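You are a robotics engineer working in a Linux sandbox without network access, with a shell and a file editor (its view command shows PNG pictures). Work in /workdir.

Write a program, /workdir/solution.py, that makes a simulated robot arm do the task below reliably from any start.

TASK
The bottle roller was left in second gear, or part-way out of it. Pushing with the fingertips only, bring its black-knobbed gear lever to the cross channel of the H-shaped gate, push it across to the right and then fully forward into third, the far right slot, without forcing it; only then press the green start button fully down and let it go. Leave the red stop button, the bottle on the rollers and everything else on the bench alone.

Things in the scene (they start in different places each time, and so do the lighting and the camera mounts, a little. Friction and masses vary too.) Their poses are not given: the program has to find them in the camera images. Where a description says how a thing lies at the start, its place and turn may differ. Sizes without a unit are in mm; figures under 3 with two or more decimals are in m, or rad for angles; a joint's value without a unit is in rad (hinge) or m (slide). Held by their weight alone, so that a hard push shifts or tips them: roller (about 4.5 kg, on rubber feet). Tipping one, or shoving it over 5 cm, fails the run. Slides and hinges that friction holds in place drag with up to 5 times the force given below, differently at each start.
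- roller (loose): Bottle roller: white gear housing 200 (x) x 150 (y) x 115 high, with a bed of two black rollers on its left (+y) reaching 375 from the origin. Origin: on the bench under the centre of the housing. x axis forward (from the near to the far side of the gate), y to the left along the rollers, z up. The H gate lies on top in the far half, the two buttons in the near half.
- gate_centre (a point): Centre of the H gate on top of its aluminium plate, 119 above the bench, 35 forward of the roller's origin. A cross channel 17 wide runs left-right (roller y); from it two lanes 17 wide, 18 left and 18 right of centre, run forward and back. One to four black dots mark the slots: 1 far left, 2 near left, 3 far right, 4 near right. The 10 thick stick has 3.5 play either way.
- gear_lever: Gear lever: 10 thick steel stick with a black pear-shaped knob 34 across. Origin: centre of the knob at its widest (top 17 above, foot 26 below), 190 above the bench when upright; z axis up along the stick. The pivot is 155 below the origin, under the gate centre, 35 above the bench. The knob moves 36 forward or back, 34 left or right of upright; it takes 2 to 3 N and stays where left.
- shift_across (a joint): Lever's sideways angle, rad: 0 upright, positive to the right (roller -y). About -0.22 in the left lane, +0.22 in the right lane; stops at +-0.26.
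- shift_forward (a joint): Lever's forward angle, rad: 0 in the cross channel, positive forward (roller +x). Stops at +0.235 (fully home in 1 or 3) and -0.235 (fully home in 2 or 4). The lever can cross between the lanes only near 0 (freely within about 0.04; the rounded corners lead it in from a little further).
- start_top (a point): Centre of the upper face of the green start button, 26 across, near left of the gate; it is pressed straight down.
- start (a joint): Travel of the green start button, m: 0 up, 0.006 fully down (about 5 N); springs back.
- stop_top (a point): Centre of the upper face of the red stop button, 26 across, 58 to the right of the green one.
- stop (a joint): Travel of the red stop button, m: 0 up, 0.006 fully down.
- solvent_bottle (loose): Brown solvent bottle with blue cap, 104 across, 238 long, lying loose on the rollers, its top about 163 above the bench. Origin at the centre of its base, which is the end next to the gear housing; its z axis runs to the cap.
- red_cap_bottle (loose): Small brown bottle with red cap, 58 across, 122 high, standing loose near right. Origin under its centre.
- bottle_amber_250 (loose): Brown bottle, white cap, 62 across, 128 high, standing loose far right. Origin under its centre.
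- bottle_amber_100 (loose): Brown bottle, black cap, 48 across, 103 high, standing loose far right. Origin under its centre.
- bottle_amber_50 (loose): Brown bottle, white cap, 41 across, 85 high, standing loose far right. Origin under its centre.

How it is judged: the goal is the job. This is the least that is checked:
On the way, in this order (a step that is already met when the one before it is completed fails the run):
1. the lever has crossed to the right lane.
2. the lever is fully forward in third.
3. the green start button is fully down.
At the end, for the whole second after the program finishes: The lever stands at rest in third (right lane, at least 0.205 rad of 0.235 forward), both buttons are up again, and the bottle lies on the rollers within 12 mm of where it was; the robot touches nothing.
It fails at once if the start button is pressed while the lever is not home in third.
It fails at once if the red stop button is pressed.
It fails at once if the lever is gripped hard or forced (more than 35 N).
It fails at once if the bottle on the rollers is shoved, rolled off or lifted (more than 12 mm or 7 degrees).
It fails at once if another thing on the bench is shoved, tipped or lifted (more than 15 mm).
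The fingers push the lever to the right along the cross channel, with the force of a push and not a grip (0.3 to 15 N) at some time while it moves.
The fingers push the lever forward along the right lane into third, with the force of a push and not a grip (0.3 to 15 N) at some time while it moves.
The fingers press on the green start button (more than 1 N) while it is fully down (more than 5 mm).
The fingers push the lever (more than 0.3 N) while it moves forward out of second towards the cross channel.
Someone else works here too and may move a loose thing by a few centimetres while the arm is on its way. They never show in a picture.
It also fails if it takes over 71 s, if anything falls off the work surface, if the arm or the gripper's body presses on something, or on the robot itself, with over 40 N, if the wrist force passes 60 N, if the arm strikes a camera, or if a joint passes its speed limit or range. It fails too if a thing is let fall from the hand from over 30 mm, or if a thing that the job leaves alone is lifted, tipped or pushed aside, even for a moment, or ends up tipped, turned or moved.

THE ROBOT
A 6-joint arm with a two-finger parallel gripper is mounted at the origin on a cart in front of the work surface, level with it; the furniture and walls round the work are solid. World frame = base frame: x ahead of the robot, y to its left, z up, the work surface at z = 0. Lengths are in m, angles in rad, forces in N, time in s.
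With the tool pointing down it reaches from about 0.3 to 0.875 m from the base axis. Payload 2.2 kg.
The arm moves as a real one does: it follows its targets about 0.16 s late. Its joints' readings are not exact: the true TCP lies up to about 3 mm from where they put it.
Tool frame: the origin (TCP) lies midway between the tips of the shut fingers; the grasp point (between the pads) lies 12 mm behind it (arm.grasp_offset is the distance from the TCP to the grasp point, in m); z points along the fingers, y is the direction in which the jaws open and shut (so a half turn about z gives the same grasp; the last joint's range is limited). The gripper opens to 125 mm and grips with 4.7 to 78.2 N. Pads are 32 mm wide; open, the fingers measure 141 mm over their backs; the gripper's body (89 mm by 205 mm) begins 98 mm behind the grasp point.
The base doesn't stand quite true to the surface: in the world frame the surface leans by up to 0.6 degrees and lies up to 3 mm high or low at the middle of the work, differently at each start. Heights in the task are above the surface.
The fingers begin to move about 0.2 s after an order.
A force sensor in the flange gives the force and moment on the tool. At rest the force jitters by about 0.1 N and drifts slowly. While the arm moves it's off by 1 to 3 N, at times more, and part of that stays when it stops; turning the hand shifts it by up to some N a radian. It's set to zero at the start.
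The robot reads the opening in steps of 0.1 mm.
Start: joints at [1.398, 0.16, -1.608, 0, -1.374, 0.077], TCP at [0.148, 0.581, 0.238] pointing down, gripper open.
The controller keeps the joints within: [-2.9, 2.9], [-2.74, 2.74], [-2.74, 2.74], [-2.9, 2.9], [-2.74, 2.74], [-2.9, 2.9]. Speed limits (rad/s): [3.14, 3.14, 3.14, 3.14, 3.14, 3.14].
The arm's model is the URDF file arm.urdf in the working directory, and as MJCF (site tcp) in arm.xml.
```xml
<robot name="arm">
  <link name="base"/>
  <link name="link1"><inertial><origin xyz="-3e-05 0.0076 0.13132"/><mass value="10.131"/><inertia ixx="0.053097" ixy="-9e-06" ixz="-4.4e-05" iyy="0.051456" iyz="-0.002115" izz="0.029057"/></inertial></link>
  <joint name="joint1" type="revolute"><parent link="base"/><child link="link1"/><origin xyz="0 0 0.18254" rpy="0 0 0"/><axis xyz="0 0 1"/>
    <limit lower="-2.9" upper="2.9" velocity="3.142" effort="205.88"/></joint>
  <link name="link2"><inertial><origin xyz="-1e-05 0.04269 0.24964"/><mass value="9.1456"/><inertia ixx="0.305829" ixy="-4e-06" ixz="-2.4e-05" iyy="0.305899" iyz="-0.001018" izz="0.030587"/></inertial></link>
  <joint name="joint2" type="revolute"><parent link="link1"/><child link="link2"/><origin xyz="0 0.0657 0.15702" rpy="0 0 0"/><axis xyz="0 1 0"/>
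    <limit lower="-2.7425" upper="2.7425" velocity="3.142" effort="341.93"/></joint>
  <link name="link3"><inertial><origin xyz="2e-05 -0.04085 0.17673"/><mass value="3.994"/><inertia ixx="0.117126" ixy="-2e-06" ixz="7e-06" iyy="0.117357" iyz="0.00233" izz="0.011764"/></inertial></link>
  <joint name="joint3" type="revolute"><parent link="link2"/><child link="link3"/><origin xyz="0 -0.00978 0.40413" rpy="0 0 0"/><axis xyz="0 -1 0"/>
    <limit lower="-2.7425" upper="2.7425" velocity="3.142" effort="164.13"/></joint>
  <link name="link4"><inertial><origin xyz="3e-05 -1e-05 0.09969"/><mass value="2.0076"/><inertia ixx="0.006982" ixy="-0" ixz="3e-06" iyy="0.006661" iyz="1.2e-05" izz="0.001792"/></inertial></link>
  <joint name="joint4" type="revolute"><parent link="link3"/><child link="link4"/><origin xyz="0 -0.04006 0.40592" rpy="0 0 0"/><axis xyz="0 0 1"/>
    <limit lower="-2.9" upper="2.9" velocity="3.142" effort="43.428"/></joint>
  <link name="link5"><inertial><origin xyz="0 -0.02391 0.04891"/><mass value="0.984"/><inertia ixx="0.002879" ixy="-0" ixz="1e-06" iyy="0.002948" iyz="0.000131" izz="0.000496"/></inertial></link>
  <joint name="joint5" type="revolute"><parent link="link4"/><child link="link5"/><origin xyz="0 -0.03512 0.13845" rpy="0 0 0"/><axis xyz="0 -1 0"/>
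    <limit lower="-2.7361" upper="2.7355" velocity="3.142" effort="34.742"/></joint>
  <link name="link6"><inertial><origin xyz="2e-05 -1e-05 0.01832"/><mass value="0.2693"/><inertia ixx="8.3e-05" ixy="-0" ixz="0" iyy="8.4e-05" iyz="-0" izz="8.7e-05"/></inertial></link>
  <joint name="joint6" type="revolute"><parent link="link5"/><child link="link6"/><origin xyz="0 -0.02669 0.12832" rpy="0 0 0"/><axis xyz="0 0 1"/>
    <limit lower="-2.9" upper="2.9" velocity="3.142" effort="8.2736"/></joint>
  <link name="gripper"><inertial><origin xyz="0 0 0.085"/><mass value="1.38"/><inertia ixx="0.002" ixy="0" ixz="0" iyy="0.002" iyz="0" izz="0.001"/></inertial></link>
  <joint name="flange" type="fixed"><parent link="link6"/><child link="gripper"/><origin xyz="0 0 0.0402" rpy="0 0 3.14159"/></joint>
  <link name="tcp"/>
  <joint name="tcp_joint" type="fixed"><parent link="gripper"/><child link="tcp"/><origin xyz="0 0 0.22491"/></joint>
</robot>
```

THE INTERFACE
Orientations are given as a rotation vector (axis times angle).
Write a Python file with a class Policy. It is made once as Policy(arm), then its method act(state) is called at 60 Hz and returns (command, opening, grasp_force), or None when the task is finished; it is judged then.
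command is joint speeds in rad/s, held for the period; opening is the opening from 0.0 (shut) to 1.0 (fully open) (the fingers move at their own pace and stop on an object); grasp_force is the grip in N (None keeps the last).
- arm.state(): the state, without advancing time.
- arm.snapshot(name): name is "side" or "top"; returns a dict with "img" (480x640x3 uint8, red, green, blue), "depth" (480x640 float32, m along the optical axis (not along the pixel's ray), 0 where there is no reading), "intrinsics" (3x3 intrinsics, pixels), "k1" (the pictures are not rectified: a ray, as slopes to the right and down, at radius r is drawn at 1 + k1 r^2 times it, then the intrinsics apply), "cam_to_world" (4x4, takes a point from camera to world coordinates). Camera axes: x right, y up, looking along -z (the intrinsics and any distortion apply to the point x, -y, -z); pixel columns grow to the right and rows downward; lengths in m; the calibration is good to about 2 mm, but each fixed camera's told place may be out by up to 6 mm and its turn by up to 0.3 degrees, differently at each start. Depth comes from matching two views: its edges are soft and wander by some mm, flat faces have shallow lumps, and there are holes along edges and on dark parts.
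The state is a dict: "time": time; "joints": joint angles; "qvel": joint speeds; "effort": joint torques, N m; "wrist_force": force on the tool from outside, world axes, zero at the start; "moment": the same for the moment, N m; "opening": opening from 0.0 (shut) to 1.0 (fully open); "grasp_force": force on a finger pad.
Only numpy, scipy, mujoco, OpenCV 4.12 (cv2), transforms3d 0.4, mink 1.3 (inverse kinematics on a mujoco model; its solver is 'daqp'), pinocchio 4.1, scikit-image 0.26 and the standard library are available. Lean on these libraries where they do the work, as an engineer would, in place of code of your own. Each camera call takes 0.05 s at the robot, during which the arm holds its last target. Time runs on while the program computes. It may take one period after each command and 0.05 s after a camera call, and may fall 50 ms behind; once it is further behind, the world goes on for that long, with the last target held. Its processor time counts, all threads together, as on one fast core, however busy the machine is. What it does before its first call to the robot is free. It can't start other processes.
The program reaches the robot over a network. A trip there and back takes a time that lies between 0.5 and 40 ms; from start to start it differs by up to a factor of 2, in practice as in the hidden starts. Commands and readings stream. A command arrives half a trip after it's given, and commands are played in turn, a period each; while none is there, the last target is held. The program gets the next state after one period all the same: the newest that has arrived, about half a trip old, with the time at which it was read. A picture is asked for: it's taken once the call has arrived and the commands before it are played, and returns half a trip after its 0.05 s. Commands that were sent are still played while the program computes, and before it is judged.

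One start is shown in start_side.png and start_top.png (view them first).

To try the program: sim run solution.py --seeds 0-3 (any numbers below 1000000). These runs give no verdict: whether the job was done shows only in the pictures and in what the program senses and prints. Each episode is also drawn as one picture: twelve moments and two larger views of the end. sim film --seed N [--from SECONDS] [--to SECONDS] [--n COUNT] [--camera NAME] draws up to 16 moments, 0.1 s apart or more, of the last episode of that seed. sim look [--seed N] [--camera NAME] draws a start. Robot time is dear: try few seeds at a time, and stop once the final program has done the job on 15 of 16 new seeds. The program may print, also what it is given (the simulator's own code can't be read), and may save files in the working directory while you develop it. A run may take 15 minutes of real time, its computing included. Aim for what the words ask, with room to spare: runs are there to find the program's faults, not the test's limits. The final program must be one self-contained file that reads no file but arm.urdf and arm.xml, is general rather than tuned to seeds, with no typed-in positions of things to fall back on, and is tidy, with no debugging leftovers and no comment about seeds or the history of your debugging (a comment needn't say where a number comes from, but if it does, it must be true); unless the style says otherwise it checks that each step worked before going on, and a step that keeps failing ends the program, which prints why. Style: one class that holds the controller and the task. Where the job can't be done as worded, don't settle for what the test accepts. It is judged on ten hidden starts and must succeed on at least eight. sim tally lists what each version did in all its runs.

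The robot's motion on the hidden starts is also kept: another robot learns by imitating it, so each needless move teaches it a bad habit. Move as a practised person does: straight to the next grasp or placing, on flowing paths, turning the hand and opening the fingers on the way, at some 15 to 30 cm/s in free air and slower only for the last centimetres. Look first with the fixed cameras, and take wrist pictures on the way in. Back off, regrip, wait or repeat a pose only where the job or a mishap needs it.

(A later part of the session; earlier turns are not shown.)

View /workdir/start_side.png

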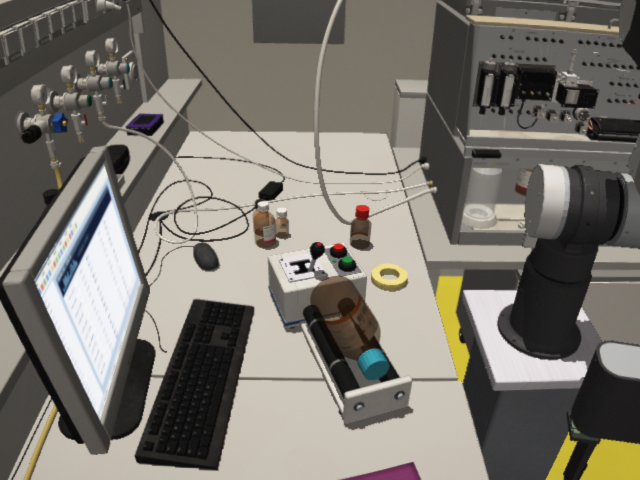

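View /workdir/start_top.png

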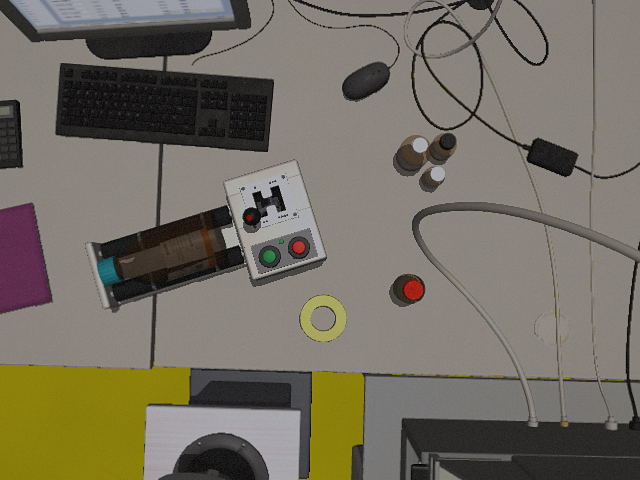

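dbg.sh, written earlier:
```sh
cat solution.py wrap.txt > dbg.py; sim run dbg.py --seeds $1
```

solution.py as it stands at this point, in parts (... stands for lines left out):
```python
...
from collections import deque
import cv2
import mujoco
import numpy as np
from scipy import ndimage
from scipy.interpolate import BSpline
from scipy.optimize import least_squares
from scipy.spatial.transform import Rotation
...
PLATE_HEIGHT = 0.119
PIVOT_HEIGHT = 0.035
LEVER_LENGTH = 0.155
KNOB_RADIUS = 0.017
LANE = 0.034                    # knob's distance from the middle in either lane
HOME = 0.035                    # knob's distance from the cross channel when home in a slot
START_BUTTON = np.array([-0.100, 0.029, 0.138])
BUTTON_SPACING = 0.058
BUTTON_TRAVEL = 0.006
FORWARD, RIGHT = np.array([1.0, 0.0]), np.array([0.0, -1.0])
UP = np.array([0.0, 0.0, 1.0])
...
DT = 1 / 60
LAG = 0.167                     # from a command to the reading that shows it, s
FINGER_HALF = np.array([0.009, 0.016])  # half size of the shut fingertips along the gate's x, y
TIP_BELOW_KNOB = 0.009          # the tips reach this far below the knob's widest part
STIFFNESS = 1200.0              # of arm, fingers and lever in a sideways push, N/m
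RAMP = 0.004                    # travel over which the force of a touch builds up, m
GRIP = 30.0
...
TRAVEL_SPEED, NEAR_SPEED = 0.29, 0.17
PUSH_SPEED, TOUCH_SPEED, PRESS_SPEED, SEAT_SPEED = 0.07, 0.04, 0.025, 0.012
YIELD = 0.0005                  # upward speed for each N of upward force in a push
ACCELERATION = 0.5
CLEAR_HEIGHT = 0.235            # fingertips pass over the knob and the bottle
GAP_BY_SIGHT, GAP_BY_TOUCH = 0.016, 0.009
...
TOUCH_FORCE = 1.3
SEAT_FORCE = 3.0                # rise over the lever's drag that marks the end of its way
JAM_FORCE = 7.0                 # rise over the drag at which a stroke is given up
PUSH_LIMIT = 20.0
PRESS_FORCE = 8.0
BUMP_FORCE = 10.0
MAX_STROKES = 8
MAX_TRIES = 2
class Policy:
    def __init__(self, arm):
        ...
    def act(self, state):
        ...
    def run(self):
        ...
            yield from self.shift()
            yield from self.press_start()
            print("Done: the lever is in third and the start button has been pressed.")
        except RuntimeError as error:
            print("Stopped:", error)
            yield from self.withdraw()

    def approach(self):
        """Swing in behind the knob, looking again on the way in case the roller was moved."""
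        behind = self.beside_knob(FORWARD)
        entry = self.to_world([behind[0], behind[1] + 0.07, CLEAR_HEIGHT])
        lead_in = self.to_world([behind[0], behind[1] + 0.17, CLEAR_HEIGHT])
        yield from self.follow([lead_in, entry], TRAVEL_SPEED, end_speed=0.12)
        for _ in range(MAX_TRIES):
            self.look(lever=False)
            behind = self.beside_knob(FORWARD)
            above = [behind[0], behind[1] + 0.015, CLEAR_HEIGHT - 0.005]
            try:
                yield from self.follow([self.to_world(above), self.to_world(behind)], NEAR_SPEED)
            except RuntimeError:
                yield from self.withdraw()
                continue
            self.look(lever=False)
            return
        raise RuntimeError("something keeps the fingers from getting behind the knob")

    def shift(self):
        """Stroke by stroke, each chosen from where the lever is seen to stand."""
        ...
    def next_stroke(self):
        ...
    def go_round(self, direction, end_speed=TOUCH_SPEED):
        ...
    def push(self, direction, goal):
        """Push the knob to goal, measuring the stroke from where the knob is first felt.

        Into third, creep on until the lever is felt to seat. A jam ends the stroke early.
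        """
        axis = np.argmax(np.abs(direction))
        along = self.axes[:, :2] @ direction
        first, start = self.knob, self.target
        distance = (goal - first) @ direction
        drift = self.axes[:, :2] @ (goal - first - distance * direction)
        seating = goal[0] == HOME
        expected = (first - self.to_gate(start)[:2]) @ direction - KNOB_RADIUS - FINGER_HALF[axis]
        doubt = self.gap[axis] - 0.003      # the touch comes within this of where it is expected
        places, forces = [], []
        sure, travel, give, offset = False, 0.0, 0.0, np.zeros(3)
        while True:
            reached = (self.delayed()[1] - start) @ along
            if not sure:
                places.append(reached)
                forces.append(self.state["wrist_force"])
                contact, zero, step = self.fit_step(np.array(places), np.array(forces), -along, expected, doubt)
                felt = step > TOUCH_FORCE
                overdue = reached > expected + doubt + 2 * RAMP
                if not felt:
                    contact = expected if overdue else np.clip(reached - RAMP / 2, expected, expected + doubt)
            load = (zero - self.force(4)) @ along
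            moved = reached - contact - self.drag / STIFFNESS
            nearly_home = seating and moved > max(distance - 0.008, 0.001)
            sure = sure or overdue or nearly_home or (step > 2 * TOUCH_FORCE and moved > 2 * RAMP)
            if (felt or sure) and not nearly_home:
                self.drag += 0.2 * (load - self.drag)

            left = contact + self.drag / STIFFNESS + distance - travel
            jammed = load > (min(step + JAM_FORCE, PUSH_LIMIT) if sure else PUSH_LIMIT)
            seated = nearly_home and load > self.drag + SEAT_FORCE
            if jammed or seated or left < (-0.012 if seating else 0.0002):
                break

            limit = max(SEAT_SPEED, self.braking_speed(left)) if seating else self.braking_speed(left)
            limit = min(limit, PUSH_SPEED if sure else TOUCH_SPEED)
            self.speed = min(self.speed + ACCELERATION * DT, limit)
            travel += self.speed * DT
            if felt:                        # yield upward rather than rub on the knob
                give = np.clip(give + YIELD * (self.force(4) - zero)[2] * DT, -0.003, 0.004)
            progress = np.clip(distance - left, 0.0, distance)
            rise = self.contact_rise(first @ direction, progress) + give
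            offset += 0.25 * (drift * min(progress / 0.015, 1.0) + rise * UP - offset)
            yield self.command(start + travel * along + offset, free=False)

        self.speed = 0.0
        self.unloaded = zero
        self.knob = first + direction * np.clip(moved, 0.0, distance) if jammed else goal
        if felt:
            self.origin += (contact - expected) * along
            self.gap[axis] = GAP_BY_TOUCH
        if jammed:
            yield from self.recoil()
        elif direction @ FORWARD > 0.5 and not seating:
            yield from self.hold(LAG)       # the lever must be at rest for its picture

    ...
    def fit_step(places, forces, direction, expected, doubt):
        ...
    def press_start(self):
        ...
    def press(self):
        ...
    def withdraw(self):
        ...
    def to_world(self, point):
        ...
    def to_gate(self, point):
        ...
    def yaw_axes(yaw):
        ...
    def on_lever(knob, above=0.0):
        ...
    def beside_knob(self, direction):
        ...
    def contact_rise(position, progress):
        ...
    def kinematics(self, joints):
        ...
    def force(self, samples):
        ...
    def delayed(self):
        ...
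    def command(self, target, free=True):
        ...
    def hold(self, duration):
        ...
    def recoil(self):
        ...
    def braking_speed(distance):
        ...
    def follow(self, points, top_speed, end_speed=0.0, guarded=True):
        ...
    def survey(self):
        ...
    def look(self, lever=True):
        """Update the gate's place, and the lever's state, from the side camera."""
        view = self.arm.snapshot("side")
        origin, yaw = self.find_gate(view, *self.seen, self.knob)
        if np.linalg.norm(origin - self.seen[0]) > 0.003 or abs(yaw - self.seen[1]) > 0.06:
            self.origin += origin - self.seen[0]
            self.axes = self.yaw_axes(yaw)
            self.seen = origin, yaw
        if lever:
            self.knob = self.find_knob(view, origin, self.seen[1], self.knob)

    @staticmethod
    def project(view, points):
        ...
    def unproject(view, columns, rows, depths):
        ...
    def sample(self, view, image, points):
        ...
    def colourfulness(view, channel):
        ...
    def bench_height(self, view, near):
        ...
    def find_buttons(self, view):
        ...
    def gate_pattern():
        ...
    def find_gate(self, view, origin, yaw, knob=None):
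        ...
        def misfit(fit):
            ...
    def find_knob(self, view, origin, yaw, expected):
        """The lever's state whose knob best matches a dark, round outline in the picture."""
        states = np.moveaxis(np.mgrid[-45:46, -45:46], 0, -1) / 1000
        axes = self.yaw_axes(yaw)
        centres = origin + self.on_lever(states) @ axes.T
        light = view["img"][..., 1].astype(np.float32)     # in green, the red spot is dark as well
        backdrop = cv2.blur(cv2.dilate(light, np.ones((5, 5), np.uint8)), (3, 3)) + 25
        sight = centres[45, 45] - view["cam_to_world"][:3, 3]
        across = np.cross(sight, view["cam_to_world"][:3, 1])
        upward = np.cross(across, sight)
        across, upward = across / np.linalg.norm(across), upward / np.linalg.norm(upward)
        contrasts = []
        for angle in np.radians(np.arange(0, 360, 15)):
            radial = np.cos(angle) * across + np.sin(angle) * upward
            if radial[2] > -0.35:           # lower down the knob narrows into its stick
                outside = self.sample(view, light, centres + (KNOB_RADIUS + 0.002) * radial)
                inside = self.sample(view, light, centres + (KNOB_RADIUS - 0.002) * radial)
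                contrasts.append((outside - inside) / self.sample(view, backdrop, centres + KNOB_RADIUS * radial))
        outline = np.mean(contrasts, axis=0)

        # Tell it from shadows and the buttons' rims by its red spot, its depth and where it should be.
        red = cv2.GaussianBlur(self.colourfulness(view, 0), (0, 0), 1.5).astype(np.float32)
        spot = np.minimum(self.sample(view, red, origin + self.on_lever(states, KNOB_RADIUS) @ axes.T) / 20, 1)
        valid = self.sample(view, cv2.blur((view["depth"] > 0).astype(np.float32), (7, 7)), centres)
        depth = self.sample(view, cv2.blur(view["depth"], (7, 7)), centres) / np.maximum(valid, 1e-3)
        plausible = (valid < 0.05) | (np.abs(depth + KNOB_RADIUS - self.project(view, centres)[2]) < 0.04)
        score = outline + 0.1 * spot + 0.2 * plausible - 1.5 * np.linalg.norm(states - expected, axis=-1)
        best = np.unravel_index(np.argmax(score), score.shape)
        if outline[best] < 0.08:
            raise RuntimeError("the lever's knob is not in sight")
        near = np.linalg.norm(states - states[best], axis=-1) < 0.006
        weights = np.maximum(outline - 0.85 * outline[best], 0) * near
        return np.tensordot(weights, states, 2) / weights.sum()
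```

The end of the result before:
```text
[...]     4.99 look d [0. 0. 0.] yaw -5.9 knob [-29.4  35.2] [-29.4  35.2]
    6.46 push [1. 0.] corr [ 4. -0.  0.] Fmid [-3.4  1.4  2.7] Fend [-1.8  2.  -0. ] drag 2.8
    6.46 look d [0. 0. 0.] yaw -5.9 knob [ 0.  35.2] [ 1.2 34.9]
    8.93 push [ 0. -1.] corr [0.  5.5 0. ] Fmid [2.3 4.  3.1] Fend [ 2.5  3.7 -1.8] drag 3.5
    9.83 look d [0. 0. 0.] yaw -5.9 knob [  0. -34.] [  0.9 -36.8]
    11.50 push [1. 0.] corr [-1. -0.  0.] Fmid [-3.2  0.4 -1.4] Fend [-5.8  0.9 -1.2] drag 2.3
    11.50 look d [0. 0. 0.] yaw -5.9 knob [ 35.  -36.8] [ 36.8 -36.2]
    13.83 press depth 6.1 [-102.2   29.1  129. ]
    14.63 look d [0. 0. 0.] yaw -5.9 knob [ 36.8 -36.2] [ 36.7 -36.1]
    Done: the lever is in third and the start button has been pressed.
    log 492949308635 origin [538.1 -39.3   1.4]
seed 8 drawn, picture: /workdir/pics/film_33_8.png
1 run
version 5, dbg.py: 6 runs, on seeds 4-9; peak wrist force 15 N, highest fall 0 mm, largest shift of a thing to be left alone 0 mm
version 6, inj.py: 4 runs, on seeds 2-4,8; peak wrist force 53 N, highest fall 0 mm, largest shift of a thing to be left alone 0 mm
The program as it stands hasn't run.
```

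```bash
cd /workdir; python3 - <<'E'
s=open('solution.py').read()
def rep(a,b):
    global s
    assert s.count(a)==1,a
    s=s.replace(a,b)
def block(a,b,new):
    global s
    i=s.index(a);j=s.index(b,i);s=s[:i]+new+s[j:]
block('    def approach','    def shift','''    def approach(self):
        """Swing in behind the knob, looking again on the way in case the roller was moved.

        The fingers come down far enough back that a moved knob can't be under them.
        """
        behind = self.beside_knob(FORWARD)
        route = [np.r_[behind[:2] + [-0.07, 0.2], CLEAR_HEIGHT], behind + [-0.07, 0.05, 0.02],
                 behind + [-0.045, 0.015, 0.005]]
        yield from self.follow([self.to_world(point) for point in route], TRAVEL_SPEED, end_speed=0.11)
        self.look(lever=False)
        behind = self.beside_knob(FORWARD)
        route = [behind - np.r_[0.02 * FORWARD, 0.0], behind]
        yield from self.follow([self.to_world(point) for point in route], NEAR_SPEED, TOUCH_SPEED)
        self.look(lever=False)

''')
rep('''        if np.linalg.norm(origin - self.seen[0]) > 0.003 or abs(yaw - self.seen[1]) > 0.06:
''','''        moved = np.linalg.norm(origin - self.seen[0]) > 0.003 or abs(yaw - self.seen[1]) > 0.06
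        if moved:
''')
rep("        if lever:\n","        if lever or moved:\n")
rep('''"""Update the gate's place, and the lever's state, from the side camera."""''','''"""Update the gate's place from the side camera; the lever's too, if asked or the roller has moved."""''')
s=s.replace('MAX_TRIES','MAX_PRESSES')
open('solution.py','w').write(s)
E
cat solution.py wrap.txt inj.txt > inj.py; sim run inj.py --seeds 1,2,8; sim tally | tail -2
```

```text
seed 1: ran (6.31 s)
  peaks (forces smoothed over 0.04 s; joint_speed as a share of its limit): {'wrist_N': 13.09, 'joint_speed': 0.42}
  printed:
    inject late
    3.73 look d [-30.5 -17.    0. ] yaw 29.2 knob [-29.2  33. ] [-28.5  32.9]
    Stopped: the hand met something on its way
    log 531988057417 origin [536.4 -86.9   0.1]
seed 2: ran (15.26 s)
  peaks (forces smoothed over 0.04 s; joint_speed as a share of its limit): {'wrist_N': 14.26, 'joint_speed': 0.27}
  printed:
    inject moved
    3.36 look d [-30.   25.2   0. ] yaw -5.2 knob [-35.1  33.6] [-34.8  32.3]
    3.77 look d [0. 0. 0.] yaw -5.2 knob [-34.8  32.3] [-34.8  32.3]
    5.24 push [1. 0.] corr [-2.5  0.   0. ] Fmid [-9.5  1.8 10.3] Fend [-6.8  2.5  0.6] drag 7.3
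    5.24 look d [0. 0. 0.] yaw -5.2 knob [ 0.  32.3] [ 6.2 34.3]
    7.85 push [ 0. -1.] corr [0. 1. 0.] Fmid [ 2.5  5.2 -0.1] Fend [ 3.7  2.7 -2.1] drag 4.0
    8.75 look d [0. 0. 0.] yaw -5.2 knob [  0. -34.] [  0.8 -32.7]
    10.83 push [1. 0.] corr [0.5 0.  0. ] Fmid [-7.  -0.7  1.6] Fend [-12.8  -1.4   2.5] drag 9.3
    10.83 look d [0. 0. 0.] yaw -5.2 knob [ 35.  -32.7] [ 35.4 -33.4]
    13.12 press depth 6.1 [-101.5   29.1  131.8]
    13.91 look d [0. 0. 0.] yaw -5.2 knob [ 35.4 -33.4] [ 36.9 -33.4]
    Done: the lever is in third and the start button has been pressed.
    log 544515421258 origin [ 584.8 -135.5   -1.2]
seed 8: ran (32.87 s)
  peaks (forces smoothed over 0.04 s; joint_speed as a share of its limit): {'wrist_N': 4.29, 'joint_speed': 0.24}
  printed:
    inject late
    3.46 look d [-34.6   4.4   0. ] yaw -5.6 knob [-29.4  35.2] [-29.1  34.6]
    5.53 push [1. 0.] corr [12.9 -0.   0. ] Fmid [-2.5  0.4  3.4] Fend [-2.   0.7 -1.4] drag 2.6
    5.53 look d [0. 0. 0.] yaw -5.6 knob [ 0.  34.6] [10.  34.5]
    7.66 push [-1. -0.] corr [0. 0. 0.] Fmid [-0.4 -0.1 -0.7] Fend [ 1.7  0.3 -0.9] drag 2.6
    9.14 look d [0. 0. 0.] yaw -5.6 knob [ 0.  34.5] [ 7.7 34.6]
    11.25 push [-1. -0.] corr [0. 0. 0.] Fmid [-1.  -0.2 -0.6] Fend [-0.4 -0.  -0.4] drag 2.6
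    12.73 look d [0. 0. 0.] yaw -5.6 knob [ 0.  34.6] [ 7.5 34.6]
    14.83 push [-1. -0.] corr [0. 0. 0.] Fmid [-0.6  1.   0.1] Fend [ 0.2  0.6 -0.7] drag 2.6
    16.32 look d [0. 0. 0.] yaw -5.6 knob [ 0.  34.6] [ 7.6 34.6]
    18.42 push [-1. -0.] corr [0. 0. 0.] Fmid [-0.4 -0.4  0.2] Fend [ 0.5 -0.2  0.5] drag 2.2
    19.90 look d [0. 0. 0.] yaw -5.6 knob [ 0.  34.6] [ 7.5 34.6]
    22.00 push [-1. -0.] corr [0. 0. 0.] Fmid [-0.4  0.   0.2] Fend [ 0.3 -0.5 -0.5] drag 2.2
    23.48 look d [0. 0. 0.] yaw -5.6 knob [ 0.  34.6] [ 7.5 34.6]
    25.59 push [-1. -0.] corr [0. 0. 0.] Fmid [0.1 0.5 0. ] Fend [-0.3 -0.4 -0.6] drag 1.8
    27.07 look d [0. 0. 0.] yaw -5.6 knob [ 0.  34.6] [ 7.5 34.6]
    29.18 push [-1. -0.] corr [0. 0. 0.] Fmid [ 0.3 -0.2  0.7] Fend [-0.4  0.1  1.3] drag 1.8
    30.66 look d [0. 0. 0.] yaw -5.6 knob [ 0.  34.6] [ 7.6 34.6]
    Stopped: the lever won't go into third; its knob is at [ 8. 35.] mm
    log 563172026732 origin [547.5 -45.8   1.4]
seed 1 drawn, picture: /workdir/pics/film_36_1.png
seed 2 drawn, picture: /workdir/pics/film_36_2.png
seed 8 drawn, picture: /workdir/pics/film_36_8.png
3 run
version 7, inj.py: 3 runs, on seeds 1-2,8; peak wrist force 14 N, highest fall 0 mm, largest shift of a thing to be left alone 0 mm
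The program as it stands hasn't run.
```

```bash
cd /workdir; python3 - <<'E'
s=open('solution.py').read()
def rep(a,b):
    global s
    assert s.count(a)==1,a
    s=s.replace(a,b)
def block(a,b,new):
    global s
    i=s.index(a);j=s.index(b,i);s=s[:i]+new+s[j:]
rep('''        yield from self.follow([self.to_world(point) for point in route], NEAR_SPEED, TOUCH_SPEED)
        self.look(lever=False)
''','''        try:
            yield from self.follow([self.to_world(point) for point in route], NEAR_SPEED, TOUCH_SPEED)
        except RuntimeError:
            pass                            # met the knob early: the next look finds out why
        if self.look(lever=False):          # moved at the last moment: the fingers may be on the knob
            yield from self.recoil()
            self.look()
''')
rep('''            self.knob = self.find_knob(view, origin, self.seen[1], self.knob)
''','''            self.knob = self.find_knob(view, origin, self.seen[1], self.knob)
        return moved
''')
rep('''"""Update the gate's place from the side camera; the lever's too, if asked or the roller has moved."""''','''"""Update the gate's place and the lever's state from the side camera.

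        Returns whether the roller has moved; if so, the lever is measured even when not asked for.
        """''')
rep('''            self.gap[axis] = GAP_BY_TOUCH
''','''        self.gap[axis] = GAP_BY_TOUCH if felt else GAP_BY_SIGHT
''')
block("        # Tell it from shadows","        valid = self.sample",'''        # The red spot on top counts as far as it faces the camera; edge on, it merges with what is behind.
        red = self.colourfulness(view, 0) / (view["img"][..., 0] + np.float32(30))
        spots = cv2.GaussianBlur(red, (0, 0), 1.3) - cv2.GaussianBlur(red, (0, 0), 3.0)
        tops = origin + self.on_lever(states, KNOB_RADIUS) @ axes.T
        facing = (centres - tops) @ sight / np.linalg.norm(sight) / KNOB_RADIUS
        match = np.mean(contrasts, axis=0) + 2 * facing**2 * self.sample(view, spots, tops)

        # Tell the knob from shadows and the buttons' rims by its depth and by where it should be.
''')
rep("        outline = np.mean(contrasts, axis=0)\n","")
rep("outline + 0.1 * spot + 0.2","match + 0.2")
rep("if outline[best] <","if match[best] <")
rep("np.maximum(outline - 0.85 * outline[best], 0)","np.maximum(match - 0.85 * match[best], 0)")
rep("best matches a dark, round outline in the picture","best matches a dark, round outline with a red spot")
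open('solution.py','w').write(s)
w=open('wrap.txt').read().replace("super().look(lever)","r=super().look(lever)").replace("k*1e3,s.knob*1e3)","k*1e3,s.knob*1e3);return r");open('wrap.txt','w').write(w)
w=open('inj.txt').read().replace("        super().look(lever)","        return super().look(lever)");open('inj.txt','w').write(w)
E
sed -i 's/outline\[best\]/match[best]/g' t4.py; OMP_NUM_THREADS=1 python3 t4.py $(ls log/r*.pkl | grep -v -e 563172 -e 531988 -e 492949 -e 466861 -e 466252) | awk '/^log/{printf "\n%s ",substr($1,6,6);next}{sub(/^[^]]*\]/,"");sub(/score/,"");printf "%s |",$0}'
```

View /workdir/m.png

```text

100627  [-17.7  32.6]  0.83 0.62 0.51 | [ 1.  32.9]  0.70 0.68 0.43 | [ -0.2 -32.9]  0.74 0.65 0.31 | [ 36.2 -31.3]  0.83 0.40 0.22 |
231154  [-1.6 32.6]  0.64 0.62 0.46 | [ -1.  -36.9]  0.80 0.54 0.28 | [ 35.2 -36.8]  0.80 0.27 0.13 | [ 35.9 -34.3]  0.80 0.43 0.20 |
231646  [-1.3 32.9]  0.70 0.66 0.53 | [ -2.3 -31.4]  0.67 0.63 0.31 | [ 36.8 -29.6]  0.83 0.40 0.23 | [ 36.9 -28.6]  0.85 0.58 0.36 |
233871  [-4.  32.9]  0.58 0.54 0.43 | [ -3.  -34.1]  0.85 0.54 0.27 | [ 34.  -34.4]  0.87 0.29 0.10 | [ 36.7 -34.9]  0.86 0.52 0.18 |
239159  [-2.9 31. ]  0.75 0.61 0.46 | [ -2.1 -31.4]  0.88 0.42 0.20 | [ 21.4 -34.5]  0.87 0.23 0.03 | [ 37.1 -31. ]  0.87 0.26 0.13 | [ 37.  -30.9]  0.86 0.27 0.13 | [ 36.9 -30.9]  0.84 0.28 0.13 | [ 36.8 -30.9]  0.87 0.28 0.12 | [ 36.9 -31. ]  0.86 0.28 0.13 |
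248771  [-1.8 34.9]  0.76 0.71 0.54 | [ -0.9 -32.4]  0.85 0.65 0.31 | [ 36.9 -31.6]  0.85 0.32 0.11 | [ 36.2 -28.9]  0.86 0.58 0.34 |
360153  [-0.2 32.5]  0.76 0.57 0.42 | [ -0.1 -33.7]  0.87 0.61 0.26 | [ 34.9 -33.2]  0.87 0.29 0.12 | [ 36.8 -33.6]  0.87 0.52 0.17 |
360837  [ 0.2 35.2]  0.77 0.73 0.56 | [  1.  -32.8]  0.85 0.66 0.33 | [ 36.8 -32.3]  0.85 0.32 0.12 | [ 36.2 -29.5]  0.86 0.57 0.32 |
361269  [-0.8 31.1]  0.73 0.61 0.46 | [  0.1 -32.4]  0.88 0.41 0.19 | [ 37.1 -32.2]  0.87 0.26 0.11 | [ 36.9 -29.7]  0.87 0.40 0.17 |
362095  [-0.6 30.7]  0.71 0.62 0.46 | [  0.2 -35.9]  0.80 0.60 0.26 | [ 36.2 -34.6]  0.77 0.33 0.16 | [ 36.3 -33.1]  0.83 0.52 0.21 |
380623  [-0.8 35.5]  0.82 0.63 0.49 | [ -0.3 -32.2]  0.91 0.45 0.26 | [ 36.8 -30.8]  0.88 0.21 0.06 | [ 36.5 -29.3]  0.89 0.36 0.10 |
381020  [-0.6 34.8]  0.79 0.57 0.42 | [ -1.6 -38.9]  0.77 0.55 0.24 | [ 36.9 -37.8]  0.82 0.28 0.13 | [ 36.2 -36.9]  0.86 0.44 0.17 |
465159  [-1.5 32.8]  0.57 0.52 0.40 | [ -0.5 -32.4]  0.84 0.54 0.26 | [ 35.1 -33.6]  0.87 0.34 0.14 | [ 36.7 -33.5]  0.86 0.53 0.19 |
544515  [ 0.5 32.8]  0.56 0.49 0.36 | [  0.6 -32.2]  0.83 0.55 0.27 | [ 35.3 -32.6]  0.87 0.34 0.14 | [ 36.7 -33.1]  0.86 0.52 0.17 |
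924550  [-2.  32.5]  0.57 0.53 0.40 |
979792  [-0.  31.9]  0.67 0.71 0.58 | [  1.5 -35.3]  0.82 0.65 0.35 | [ 36.7 -33. ]  0.81 0.50 0.30 |
```

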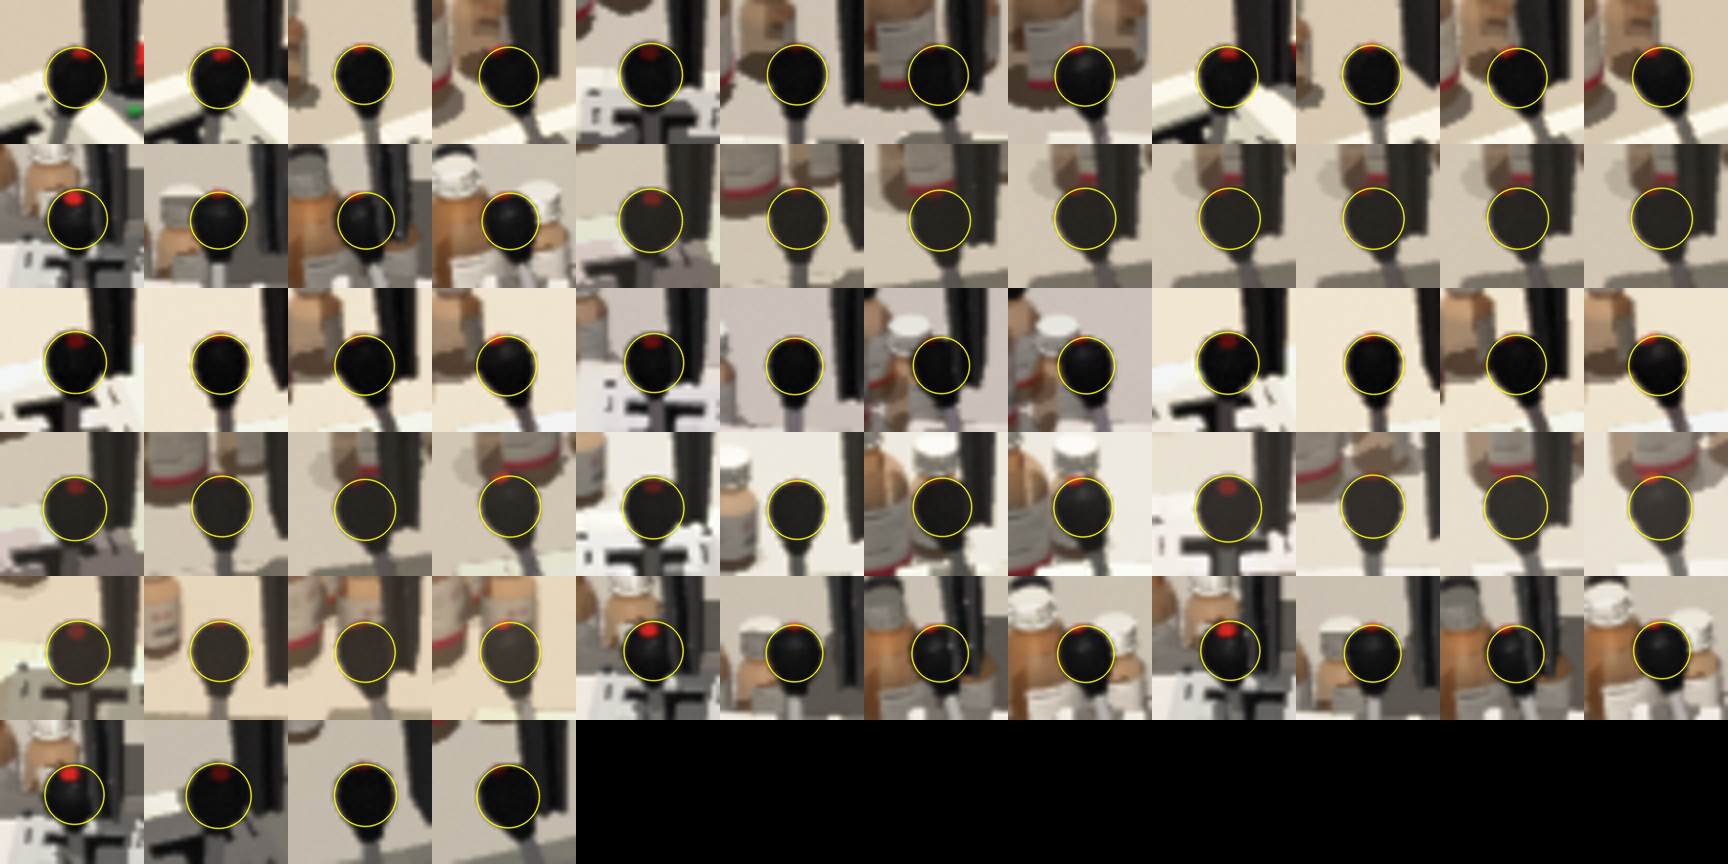

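```bash
cd /workdir; python3 - <<'E'
s=open('solution.py').read()
a='''            self.look()
        if self.next_stroke() is not None:
            raise RuntimeError(f"the lever won't'''
assert a in s
s=s.replace(a,'''            self.look()
            stroke = self.next_stroke()
            if stroke is not None and self.unloaded is not None and stroke[0] @ direction > 0.5:
                yield from self.go_round(direction)     # seems short: back off for a clear view
                yield from self.hold(LAG)
                self.look()
        if self.next_stroke() is not None:
            raise RuntimeError(f"the lever won't''')
open('solution.py','w').write(s)
E
cat solution.py wrap.txt inj.txt > inj.py; sim run inj.py --seeds 1,8 | cut -c1-150; sh dbg.sh 10-17 | grep -v -e drawn -e printed| cut -c1-150; sim tally | tail -3
```

```text
seed 1: ran (15.85 s)
  peaks (forces smoothed over 0.04 s; joint_speed as a share of its limit): {'wrist_N': 15.35, 'joint_speed': 0.42}
  printed:
    inject late
    3.73 look d [-30.5 -17.    0. ] yaw 29.1 knob [-28.9  32.9] [-28.5  32.9]
    4.08 look d [0. 0. 0.] yaw 29.1 knob [-28.5  32.9] [-21.8  33.2]
    5.84 push [1. 0.] corr [4. 0. 0.] Fmid [-8.   0.5  3.6] Fend [-7.3  2.1  4. ] drag 7.2
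    5.84 look d [0. 0. 0.] yaw 29.1 knob [ 0.  33.2] [ 0.4 32.6]
    8.61 push [ 0. -1.] corr [ 0. -3.  0.] Fmid [-0.9  8.   6.1] Fend [ 0.2  6.4 -1.6] drag 6.2
    9.54 look d [0. 0. 0.] yaw 29.1 knob [  0. -34.] [ -0.8 -34.6]
    11.42 push [1. 0.] corr [1. 0. 0.] Fmid [-7.4 -3.2 -0.4] Fend [-9.7 -3.1  0. ] drag 5.9
    11.42 look d [0. 0. 0.] yaw 29.1 knob [ 35.  -34.6] [ 36.6 -32.6]
    13.72 press depth 5.8 [-101.9   28.5  130.8]
    14.50 look d [0. 0. 0.] yaw 29.1 knob [ 36.6 -32.6] [ 36.9 -31.6]
    Done: the lever is in third and the start button has been pressed.
    log 633325017949 origin [542.3 -87.1   0.1]
seed 8: ran (15.07 s)
  peaks (forces smoothed over 0.04 s; joint_speed as a share of its limit): {'wrist_N': 14.79, 'joint_speed': 0.24}
  printed:
    inject late
    3.46 look d [-34.6   4.4   0. ] yaw -5.6 knob [-29.4  35.2] [-29.1  34.7]
    3.81 look d [0. 0. 0.] yaw -5.6 knob [-29.1  34.7] [-18.3  35. ]
    5.46 push [1. 0.] corr [3. 0. 0.] Fmid [-3.5  1.1  1. ] Fend [-3.1  1.2  2.6] drag 2.9
    5.46 look d [0. 0. 0.] yaw -5.6 knob [ 0. 35.] [-0.5 35. ]
    7.97 push [ 0. -1.] corr [-0.   4.5  0. ] Fmid [0.6 4.1 2.3] Fend [-0.3  2.5 -2.8] drag 3.0
    8.87 look d [0. 0. 0.] yaw -5.6 knob [  0. -34.] [ -1.1 -37.9]
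    10.58 push [1. 0.] corr [-1.5  0.   0. ] Fmid [-2.7  0.6 -0.6] Fend [-6.5  0.6 -0.2] drag 2.4
    10.58 look d [0. 0. 0.] yaw -5.6 knob [ 35.  -37.9] [ 36.6 -36.5]
    12.92 press depth 6.1 [-102.1   28.9  129.1]
    13.72 look d [0. 0. 0.] yaw -5.6 knob [ 36.6 -36.5] [ 36.4 -35.9]
    Done: the lever is in third and the start button has been pressed.
    log 635855057509 origin [536.6 -40.3   1.4]
seed 1 drawn, picture: /workdir/pics/film_38_1.png
seed 8 drawn, picture: /workdir/pics/film_38_8.png
2 run
seed 10: ran (14.5 s)
  peaks (forces smoothed over 0.04 s; joint_speed as a share of its limit): {'wrist_N': 15.15, 'joint_speed': 0.23}
    3.15 look d [0. 0. 0.] yaw -5.7 knob [-21.9  33.5] [-21.9  33.5]
    3.61 look d [0. 0. 0.] yaw -5.7 knob [-21.9  33.5] [-21.9  33.5]
    4.92 push [1. 0.] corr [1.5 0.  0. ] Fmid [-7.   1.1  3.3] Fend [-5.3  2.8  2.6] drag 5.3
    4.92 look d [0. 0. 0.] yaw -5.7 knob [ 0.  33.5] [ 0.5 32.5]
    7.53 push [ 0. -1.] corr [ 0.  -0.5  0. ] Fmid [-0.3  3.9  4.1] Fend [ 0.5  2.2 -1.7] drag 2.6
    8.43 look d [0. 0. 0.] yaw -5.7 knob [  0. -34.] [  0.2 -37.9]
    10.21 push [1. 0.] corr [0.5 0.  0. ] Fmid [-4.1 -1.3 -1.5] Fend [-7.4 -0.7 -2.1] drag 3.9
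    10.21 look d [0. 0. 0.] yaw -5.7 knob [ 35.  -37.9] [ 37.5 -40.1]
    12.38 press depth 5.3 [-103.1   28.   132.2]
    13.14 look d [0. 0. 0.] yaw -5.7 knob [ 37.5 -40.1] [ 37.3 -35.1]
    Done: the lever is in third and the start button has been pressed.
    log 664643101180 origin [ 570.4 -108.2    0.6]
seed 11: ran (14.53 s)
  peaks (forces smoothed over 0.04 s; joint_speed as a share of its limit): {'wrist_N': 14.43, 'joint_speed': 0.34}
    2.97 look d [0. 0. 0.] yaw 12.5 knob [-33.8  31.5] [-33.8  31.5]
    3.42 look d [0. 0. 0.] yaw 12.5 knob [-33.8  31.5] [-33.8  31.5]
    4.84 push [1. 0.] corr [0. 0. 0.] Fmid [-4.1  2.7  1.5] Fend [-2.2  3.1 -1.7] drag 3.3
    4.84 look d [0. 0. 0.] yaw 12.5 knob [ 0.  31.5] [-1.3 31. ]
    7.34 push [ 0. -1.] corr [-0.  4.  0.] Fmid [-0.3  7.4  2.9] Fend [-1.1  5.2 -2.9] drag 4.7
    8.26 look d [0. 0. 0.] yaw 12.5 knob [  0. -34.] [  0.2 -36.8]
    9.99 push [1. 0.] corr [1. 0. 0.] Fmid [-1.9 -0.4 -0.1] Fend [-5.2 -0.7 -0.5] drag 2.0
    9.99 look d [0. 0. 0.] yaw 12.5 knob [ 35.  -36.8] [ 36.1 -35.4]
    12.37 press depth 6.1 [-101.9   28.7  128.2]
    13.18 look d [0. 0. 0.] yaw 12.5 knob [ 36.1 -35.4] [ 36.  -34.9]
    Done: the lever is in third and the start button has been pressed.
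    log 671366128508 origin [551.1 -78.3  -0.9]
seed 12: ran (14.53 s)
  peaks (forces smoothed over 0.04 s; joint_speed as a share of its limit): {'wrist_N': 15.5, 'joint_speed': 0.21}
    2.95 look d [0. 0. 0.] yaw -11.7 knob [-35.1  31.4] [-35.1  31.4]
    3.41 look d [0. 0. 0.] yaw -11.7 knob [-35.1  31.4] [-35.1  31.4]
    4.89 push [1. 0.] corr [ 1. -0.  0.] Fmid [-6.4  2.   6.3] Fend [-3.7  3.   0.9] drag 4.3
    4.89 look d [0. 0. 0.] yaw -11.7 knob [ 0.  31.4] [-0.3 31.8]
    7.56 push [ 0. -1.] corr [ 0. -1.  0.] Fmid [-1.5  7.9  3.7] Fend [ 0.3  6.  -2.6] drag 6.0
    8.47 look d [0. 0. 0.] yaw -11.7 knob [  0. -34.] [  0.3 -35.4]
    10.16 push [1. 0.] corr [0. 0. 0.] Fmid [-3.2  1.2  0.1] Fend [-6.8  1.9 -2.4] drag 3.5
    10.16 look d [0. 0. 0.] yaw -11.7 knob [ 35.  -35.4] [ 35.4 -36.1]
    12.39 press depth 5.3 [-102.4   29.2  130.7]
    13.18 look d [0. 0. 0.] yaw -11.7 knob [ 35.4 -36.1] [ 36.7 -35.7]
    Done: the lever is in third and the start button has been pressed.
    log 664324294372 origin [547.4 -58.7  -0.1]
seed 13: ran (14.72 s)
  peaks (forces smoothed over 0.04 s; joint_speed as a share of its limit): {'wrist_N': 15.07, 'joint_speed': 0.32}
    2.80 look d [0. 0. 0.] yaw 13.4 knob [-35.7  30.9] [-35.7  30.9]
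    3.26 look d [0. 0. 0.] yaw 13.4 knob [-35.7  30.9] [-35.7  30.9]
    4.84 push [1. 0.] corr [ 2.5 -0.   0. ] Fmid [-9.6  3.   9. ] Fend [-6.9  2.3  2.5] drag 7.6
    4.84 look d [0. 0. 0.] yaw 13.4 knob [ 0.  30.9] [-0.4 31. ]
    7.34 push [ 0. -1.] corr [-0.  3.  0.] Fmid [-1.9  4.   3.7] Fend [ 0.1  2.  -2.8] drag 2.5
    8.24 look d [0. 0. 0.] yaw 13.4 knob [  0. -34.] [ -0.2 -32.7]
    10.26 push [1. 0.] corr [0.5 0.  0. ] Fmid [-6.  -1.9  2. ] Fend [-11.   -1.9   2. ] drag 7.4
    10.26 look d [0. 0. 0.] yaw 13.4 knob [ 35.  -32.7] [ 37.4 -29.2]
    12.58 press depth 6.0 [-101.7   29.1  130.9]
    13.37 look d [0. 0. 0.] yaw 13.4 knob [ 37.4 -29.2] [ 36.8 -28.7]
    Done: the lever is in third and the start button has been pressed.
    log 665670317084 origin [556.4 -18.5   0.7]
seed 14: ran (14.88 s)
  peaks (forces smoothed over 0.04 s; joint_speed as a share of its limit): {'wrist_N': 14.9, 'joint_speed': 0.42}
    2.89 look d [0. 0. 0.] yaw 35.0 knob [-24.5  33.9] [-24.5  33.9]
    3.34 look d [0. 0. 0.] yaw 35.0 knob [-24.5  33.9] [-24.5  33.9]
    4.74 push [1. 0.] corr [0.5 0.  0. ] Fmid [-9.7  1.2  5.8] Fend [-7.5  2.2  3. ] drag 7.5
    4.74 look d [0. 0. 0.] yaw 35.0 knob [ 0.  33.9] [-0.1 34.5]
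    7.47 push [ 0. -1.] corr [-0. -1.  0.] Fmid [-0.9  8.8  5.7] Fend [-0.4  6.5 -1.8] drag 6.0
    8.41 look d [0. 0. 0.] yaw 35.0 knob [  0. -34.] [  0.6 -33.9]
    10.33 push [1. 0.] corr [0.5 0.  0. ] Fmid [-7.  -1.3  0.9] Fend [-9.7 -2.   0.8] drag 6.2
    10.33 look d [0. 0. 0.] yaw 35.0 knob [ 35.  -33.9] [ 36.6 -31.8]
    12.72 press depth 6.0 [-101.7   28.4  128.9]
    13.53 look d [0. 0. 0.] yaw 35.0 knob [ 36.6 -31.8] [ 35.5 -32.9]
    Done: the lever is in third and the start button has been pressed.
    log 687213631123 origin [548.7  11.7   0.7]
seed 15: ran (14.97 s)
  peaks (forces smoothed over 0.04 s; joint_speed as a share of its limit): {'wrist_N': 14.92, 'joint_speed': 0.23}
    2.91 look d [0. 0. 0.] yaw -8.1 knob [-30.1  32.9] [-30.1  32.9]
    3.36 look d [0. 0. 0.] yaw -8.1 knob [-30.1  32.9] [-30.1  32.9]
    4.91 push [1. 0.] corr [5. 0. 0.] Fmid [-9.5  0.6  7.6] Fend [-5.9  2.5  3.6] drag 6.8
    4.91 look d [0. 0. 0.] yaw -8.1 knob [ 0.  32.9] [-0.6 32.9]
    7.58 push [ 0. -1.] corr [-0.   0.5  0. ] Fmid [-1.4  8.4  5.8] Fend [-0.3  5.9 -2. ] drag 6.1
    8.50 look d [0. 0. 0.] yaw -8.1 knob [  0. -34.] [ -0.1 -35.5]
    10.43 push [1. 0.] corr [ 0.5 -0.   0. ] Fmid [-6.7 -0.2  0.3] Fend [-9.6  0.8  1.7] drag 6.3
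    10.43 look d [0. 0. 0.] yaw -8.1 knob [ 35.  -35.5] [ 35.4 -36.1]
    12.80 press depth 6.0 [-101.8   28.9  129.3]
    13.62 look d [0. 0. 0.] yaw -8.1 knob [ 35.4 -36.1] [ 36.4 -33.9]
    Done: the lever is in third and the start button has been pressed.
    log 696223257327 origin [531.2 -63.4  -0. ]
seed 16: ran (14.67 s)
  peaks (forces smoothed over 0.04 s; joint_speed as a share of its limit): {'wrist_N': 13.67, 'joint_speed': 0.31}
    2.91 look d [0. 0. 0.] yaw 10.9 knob [-22.3  36.4] [-22.3  36.4]
    3.36 look d [0. 0. 0.] yaw 10.9 knob [-22.3  36.4] [-22.3  36.4]
    4.76 push [1. 0.] corr [ 2.5 -0.   0. ] Fmid [-8.3  0.1  4.7] Fend [-7.2  2.4  4.3] drag 7.3
    4.76 look d [0. 0. 0.] yaw 10.9 knob [ 0.  36.4] [ 0.1 36.4]
    7.42 push [ 0. -1.] corr [0. 3. 0.] Fmid [-1.5  8.7  4.2] Fend [ 0.6  5.9 -2.2] drag 5.6
    8.33 look d [0. 0. 0.] yaw 10.9 knob [  0. -34.] [  0.9 -36.3]
    10.27 push [1. 0.] corr [ 1.5 -0.   0. ] Fmid [-6.2 -2.3  1.1] Fend [-9.1 -2.4  0.7] drag 6.0
    10.27 look d [0. 0. 0.] yaw 10.9 knob [ 35.  -36.3] [ 37.1 -35.4]
    12.53 press depth 5.8 [-101.4   28.8  131.3]
    13.32 look d [0. 0. 0.] yaw 10.9 knob [ 37.1 -35.4] [ 36.2 -32.1]
    Done: the lever is in third and the start button has been pressed.
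    log 691595797678 origin [573.6 -44.1   1.5]
seed 17: ran (15.0 s)
  peaks (forces smoothed over 0.04 s; joint_speed as a share of its limit): {'wrist_N': 14.56, 'joint_speed': 0.36}
    3.21 look d [0. 0. 0.] yaw 15.3 knob [-26.5  31.9] [-26.5  31.9]
    3.66 look d [0. 0. 0.] yaw 15.3 knob [-26.5  31.9] [-26.5  31.9]
    5.21 push [1. 0.] corr [ 6. -0.  0.] Fmid [-9.8  0.1  6.5] Fend [-8.   1.6  4.7] drag 7.7
    5.21 look d [0. 0. 0.] yaw 15.3 knob [ 0.  31.9] [-0.7 31.7]
    7.83 push [ 0. -1.] corr [-0.   2.5  0. ] Fmid [-1.6  9.2  4.7] Fend [ 0.1  6.5 -2.1] drag 6.5
    8.77 look d [0. 0. 0.] yaw 15.3 knob [  0. -34.] [ -0.3 -36.8]
    10.60 push [1. 0.] corr [ 3. -0.  0.] Fmid [-6.9 -2.7  0.9] Fend [-9.9 -2.7  1. ] drag 6.4
    10.60 look d [0. 0. 0.] yaw 15.3 knob [ 35.  -36.8] [ 37.1 -34.8]
    12.87 press depth 5.2 [-101.4   28.9  130.8]
    13.65 look d [0. 0. 0.] yaw 15.3 knob [ 37.1 -34.8] [ 36.2 -32.9]
    Done: the lever is in third and the start button has been pressed.
    log 693209692602 origin [ 549.8 -148.7    1.1]
8 run
version 8, inj.py: 2 runs, on seeds 1,8; peak wrist force 15 N, highest fall 0 mm, largest shift of a thing to be left alone 0 mm
version 9, dbg.py: 8 runs, on seeds 10-17; peak wrist force 16 N, highest fall 0 mm, largest shift of a thing to be left alone 0 mm
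The program as it stands hasn't run.
```

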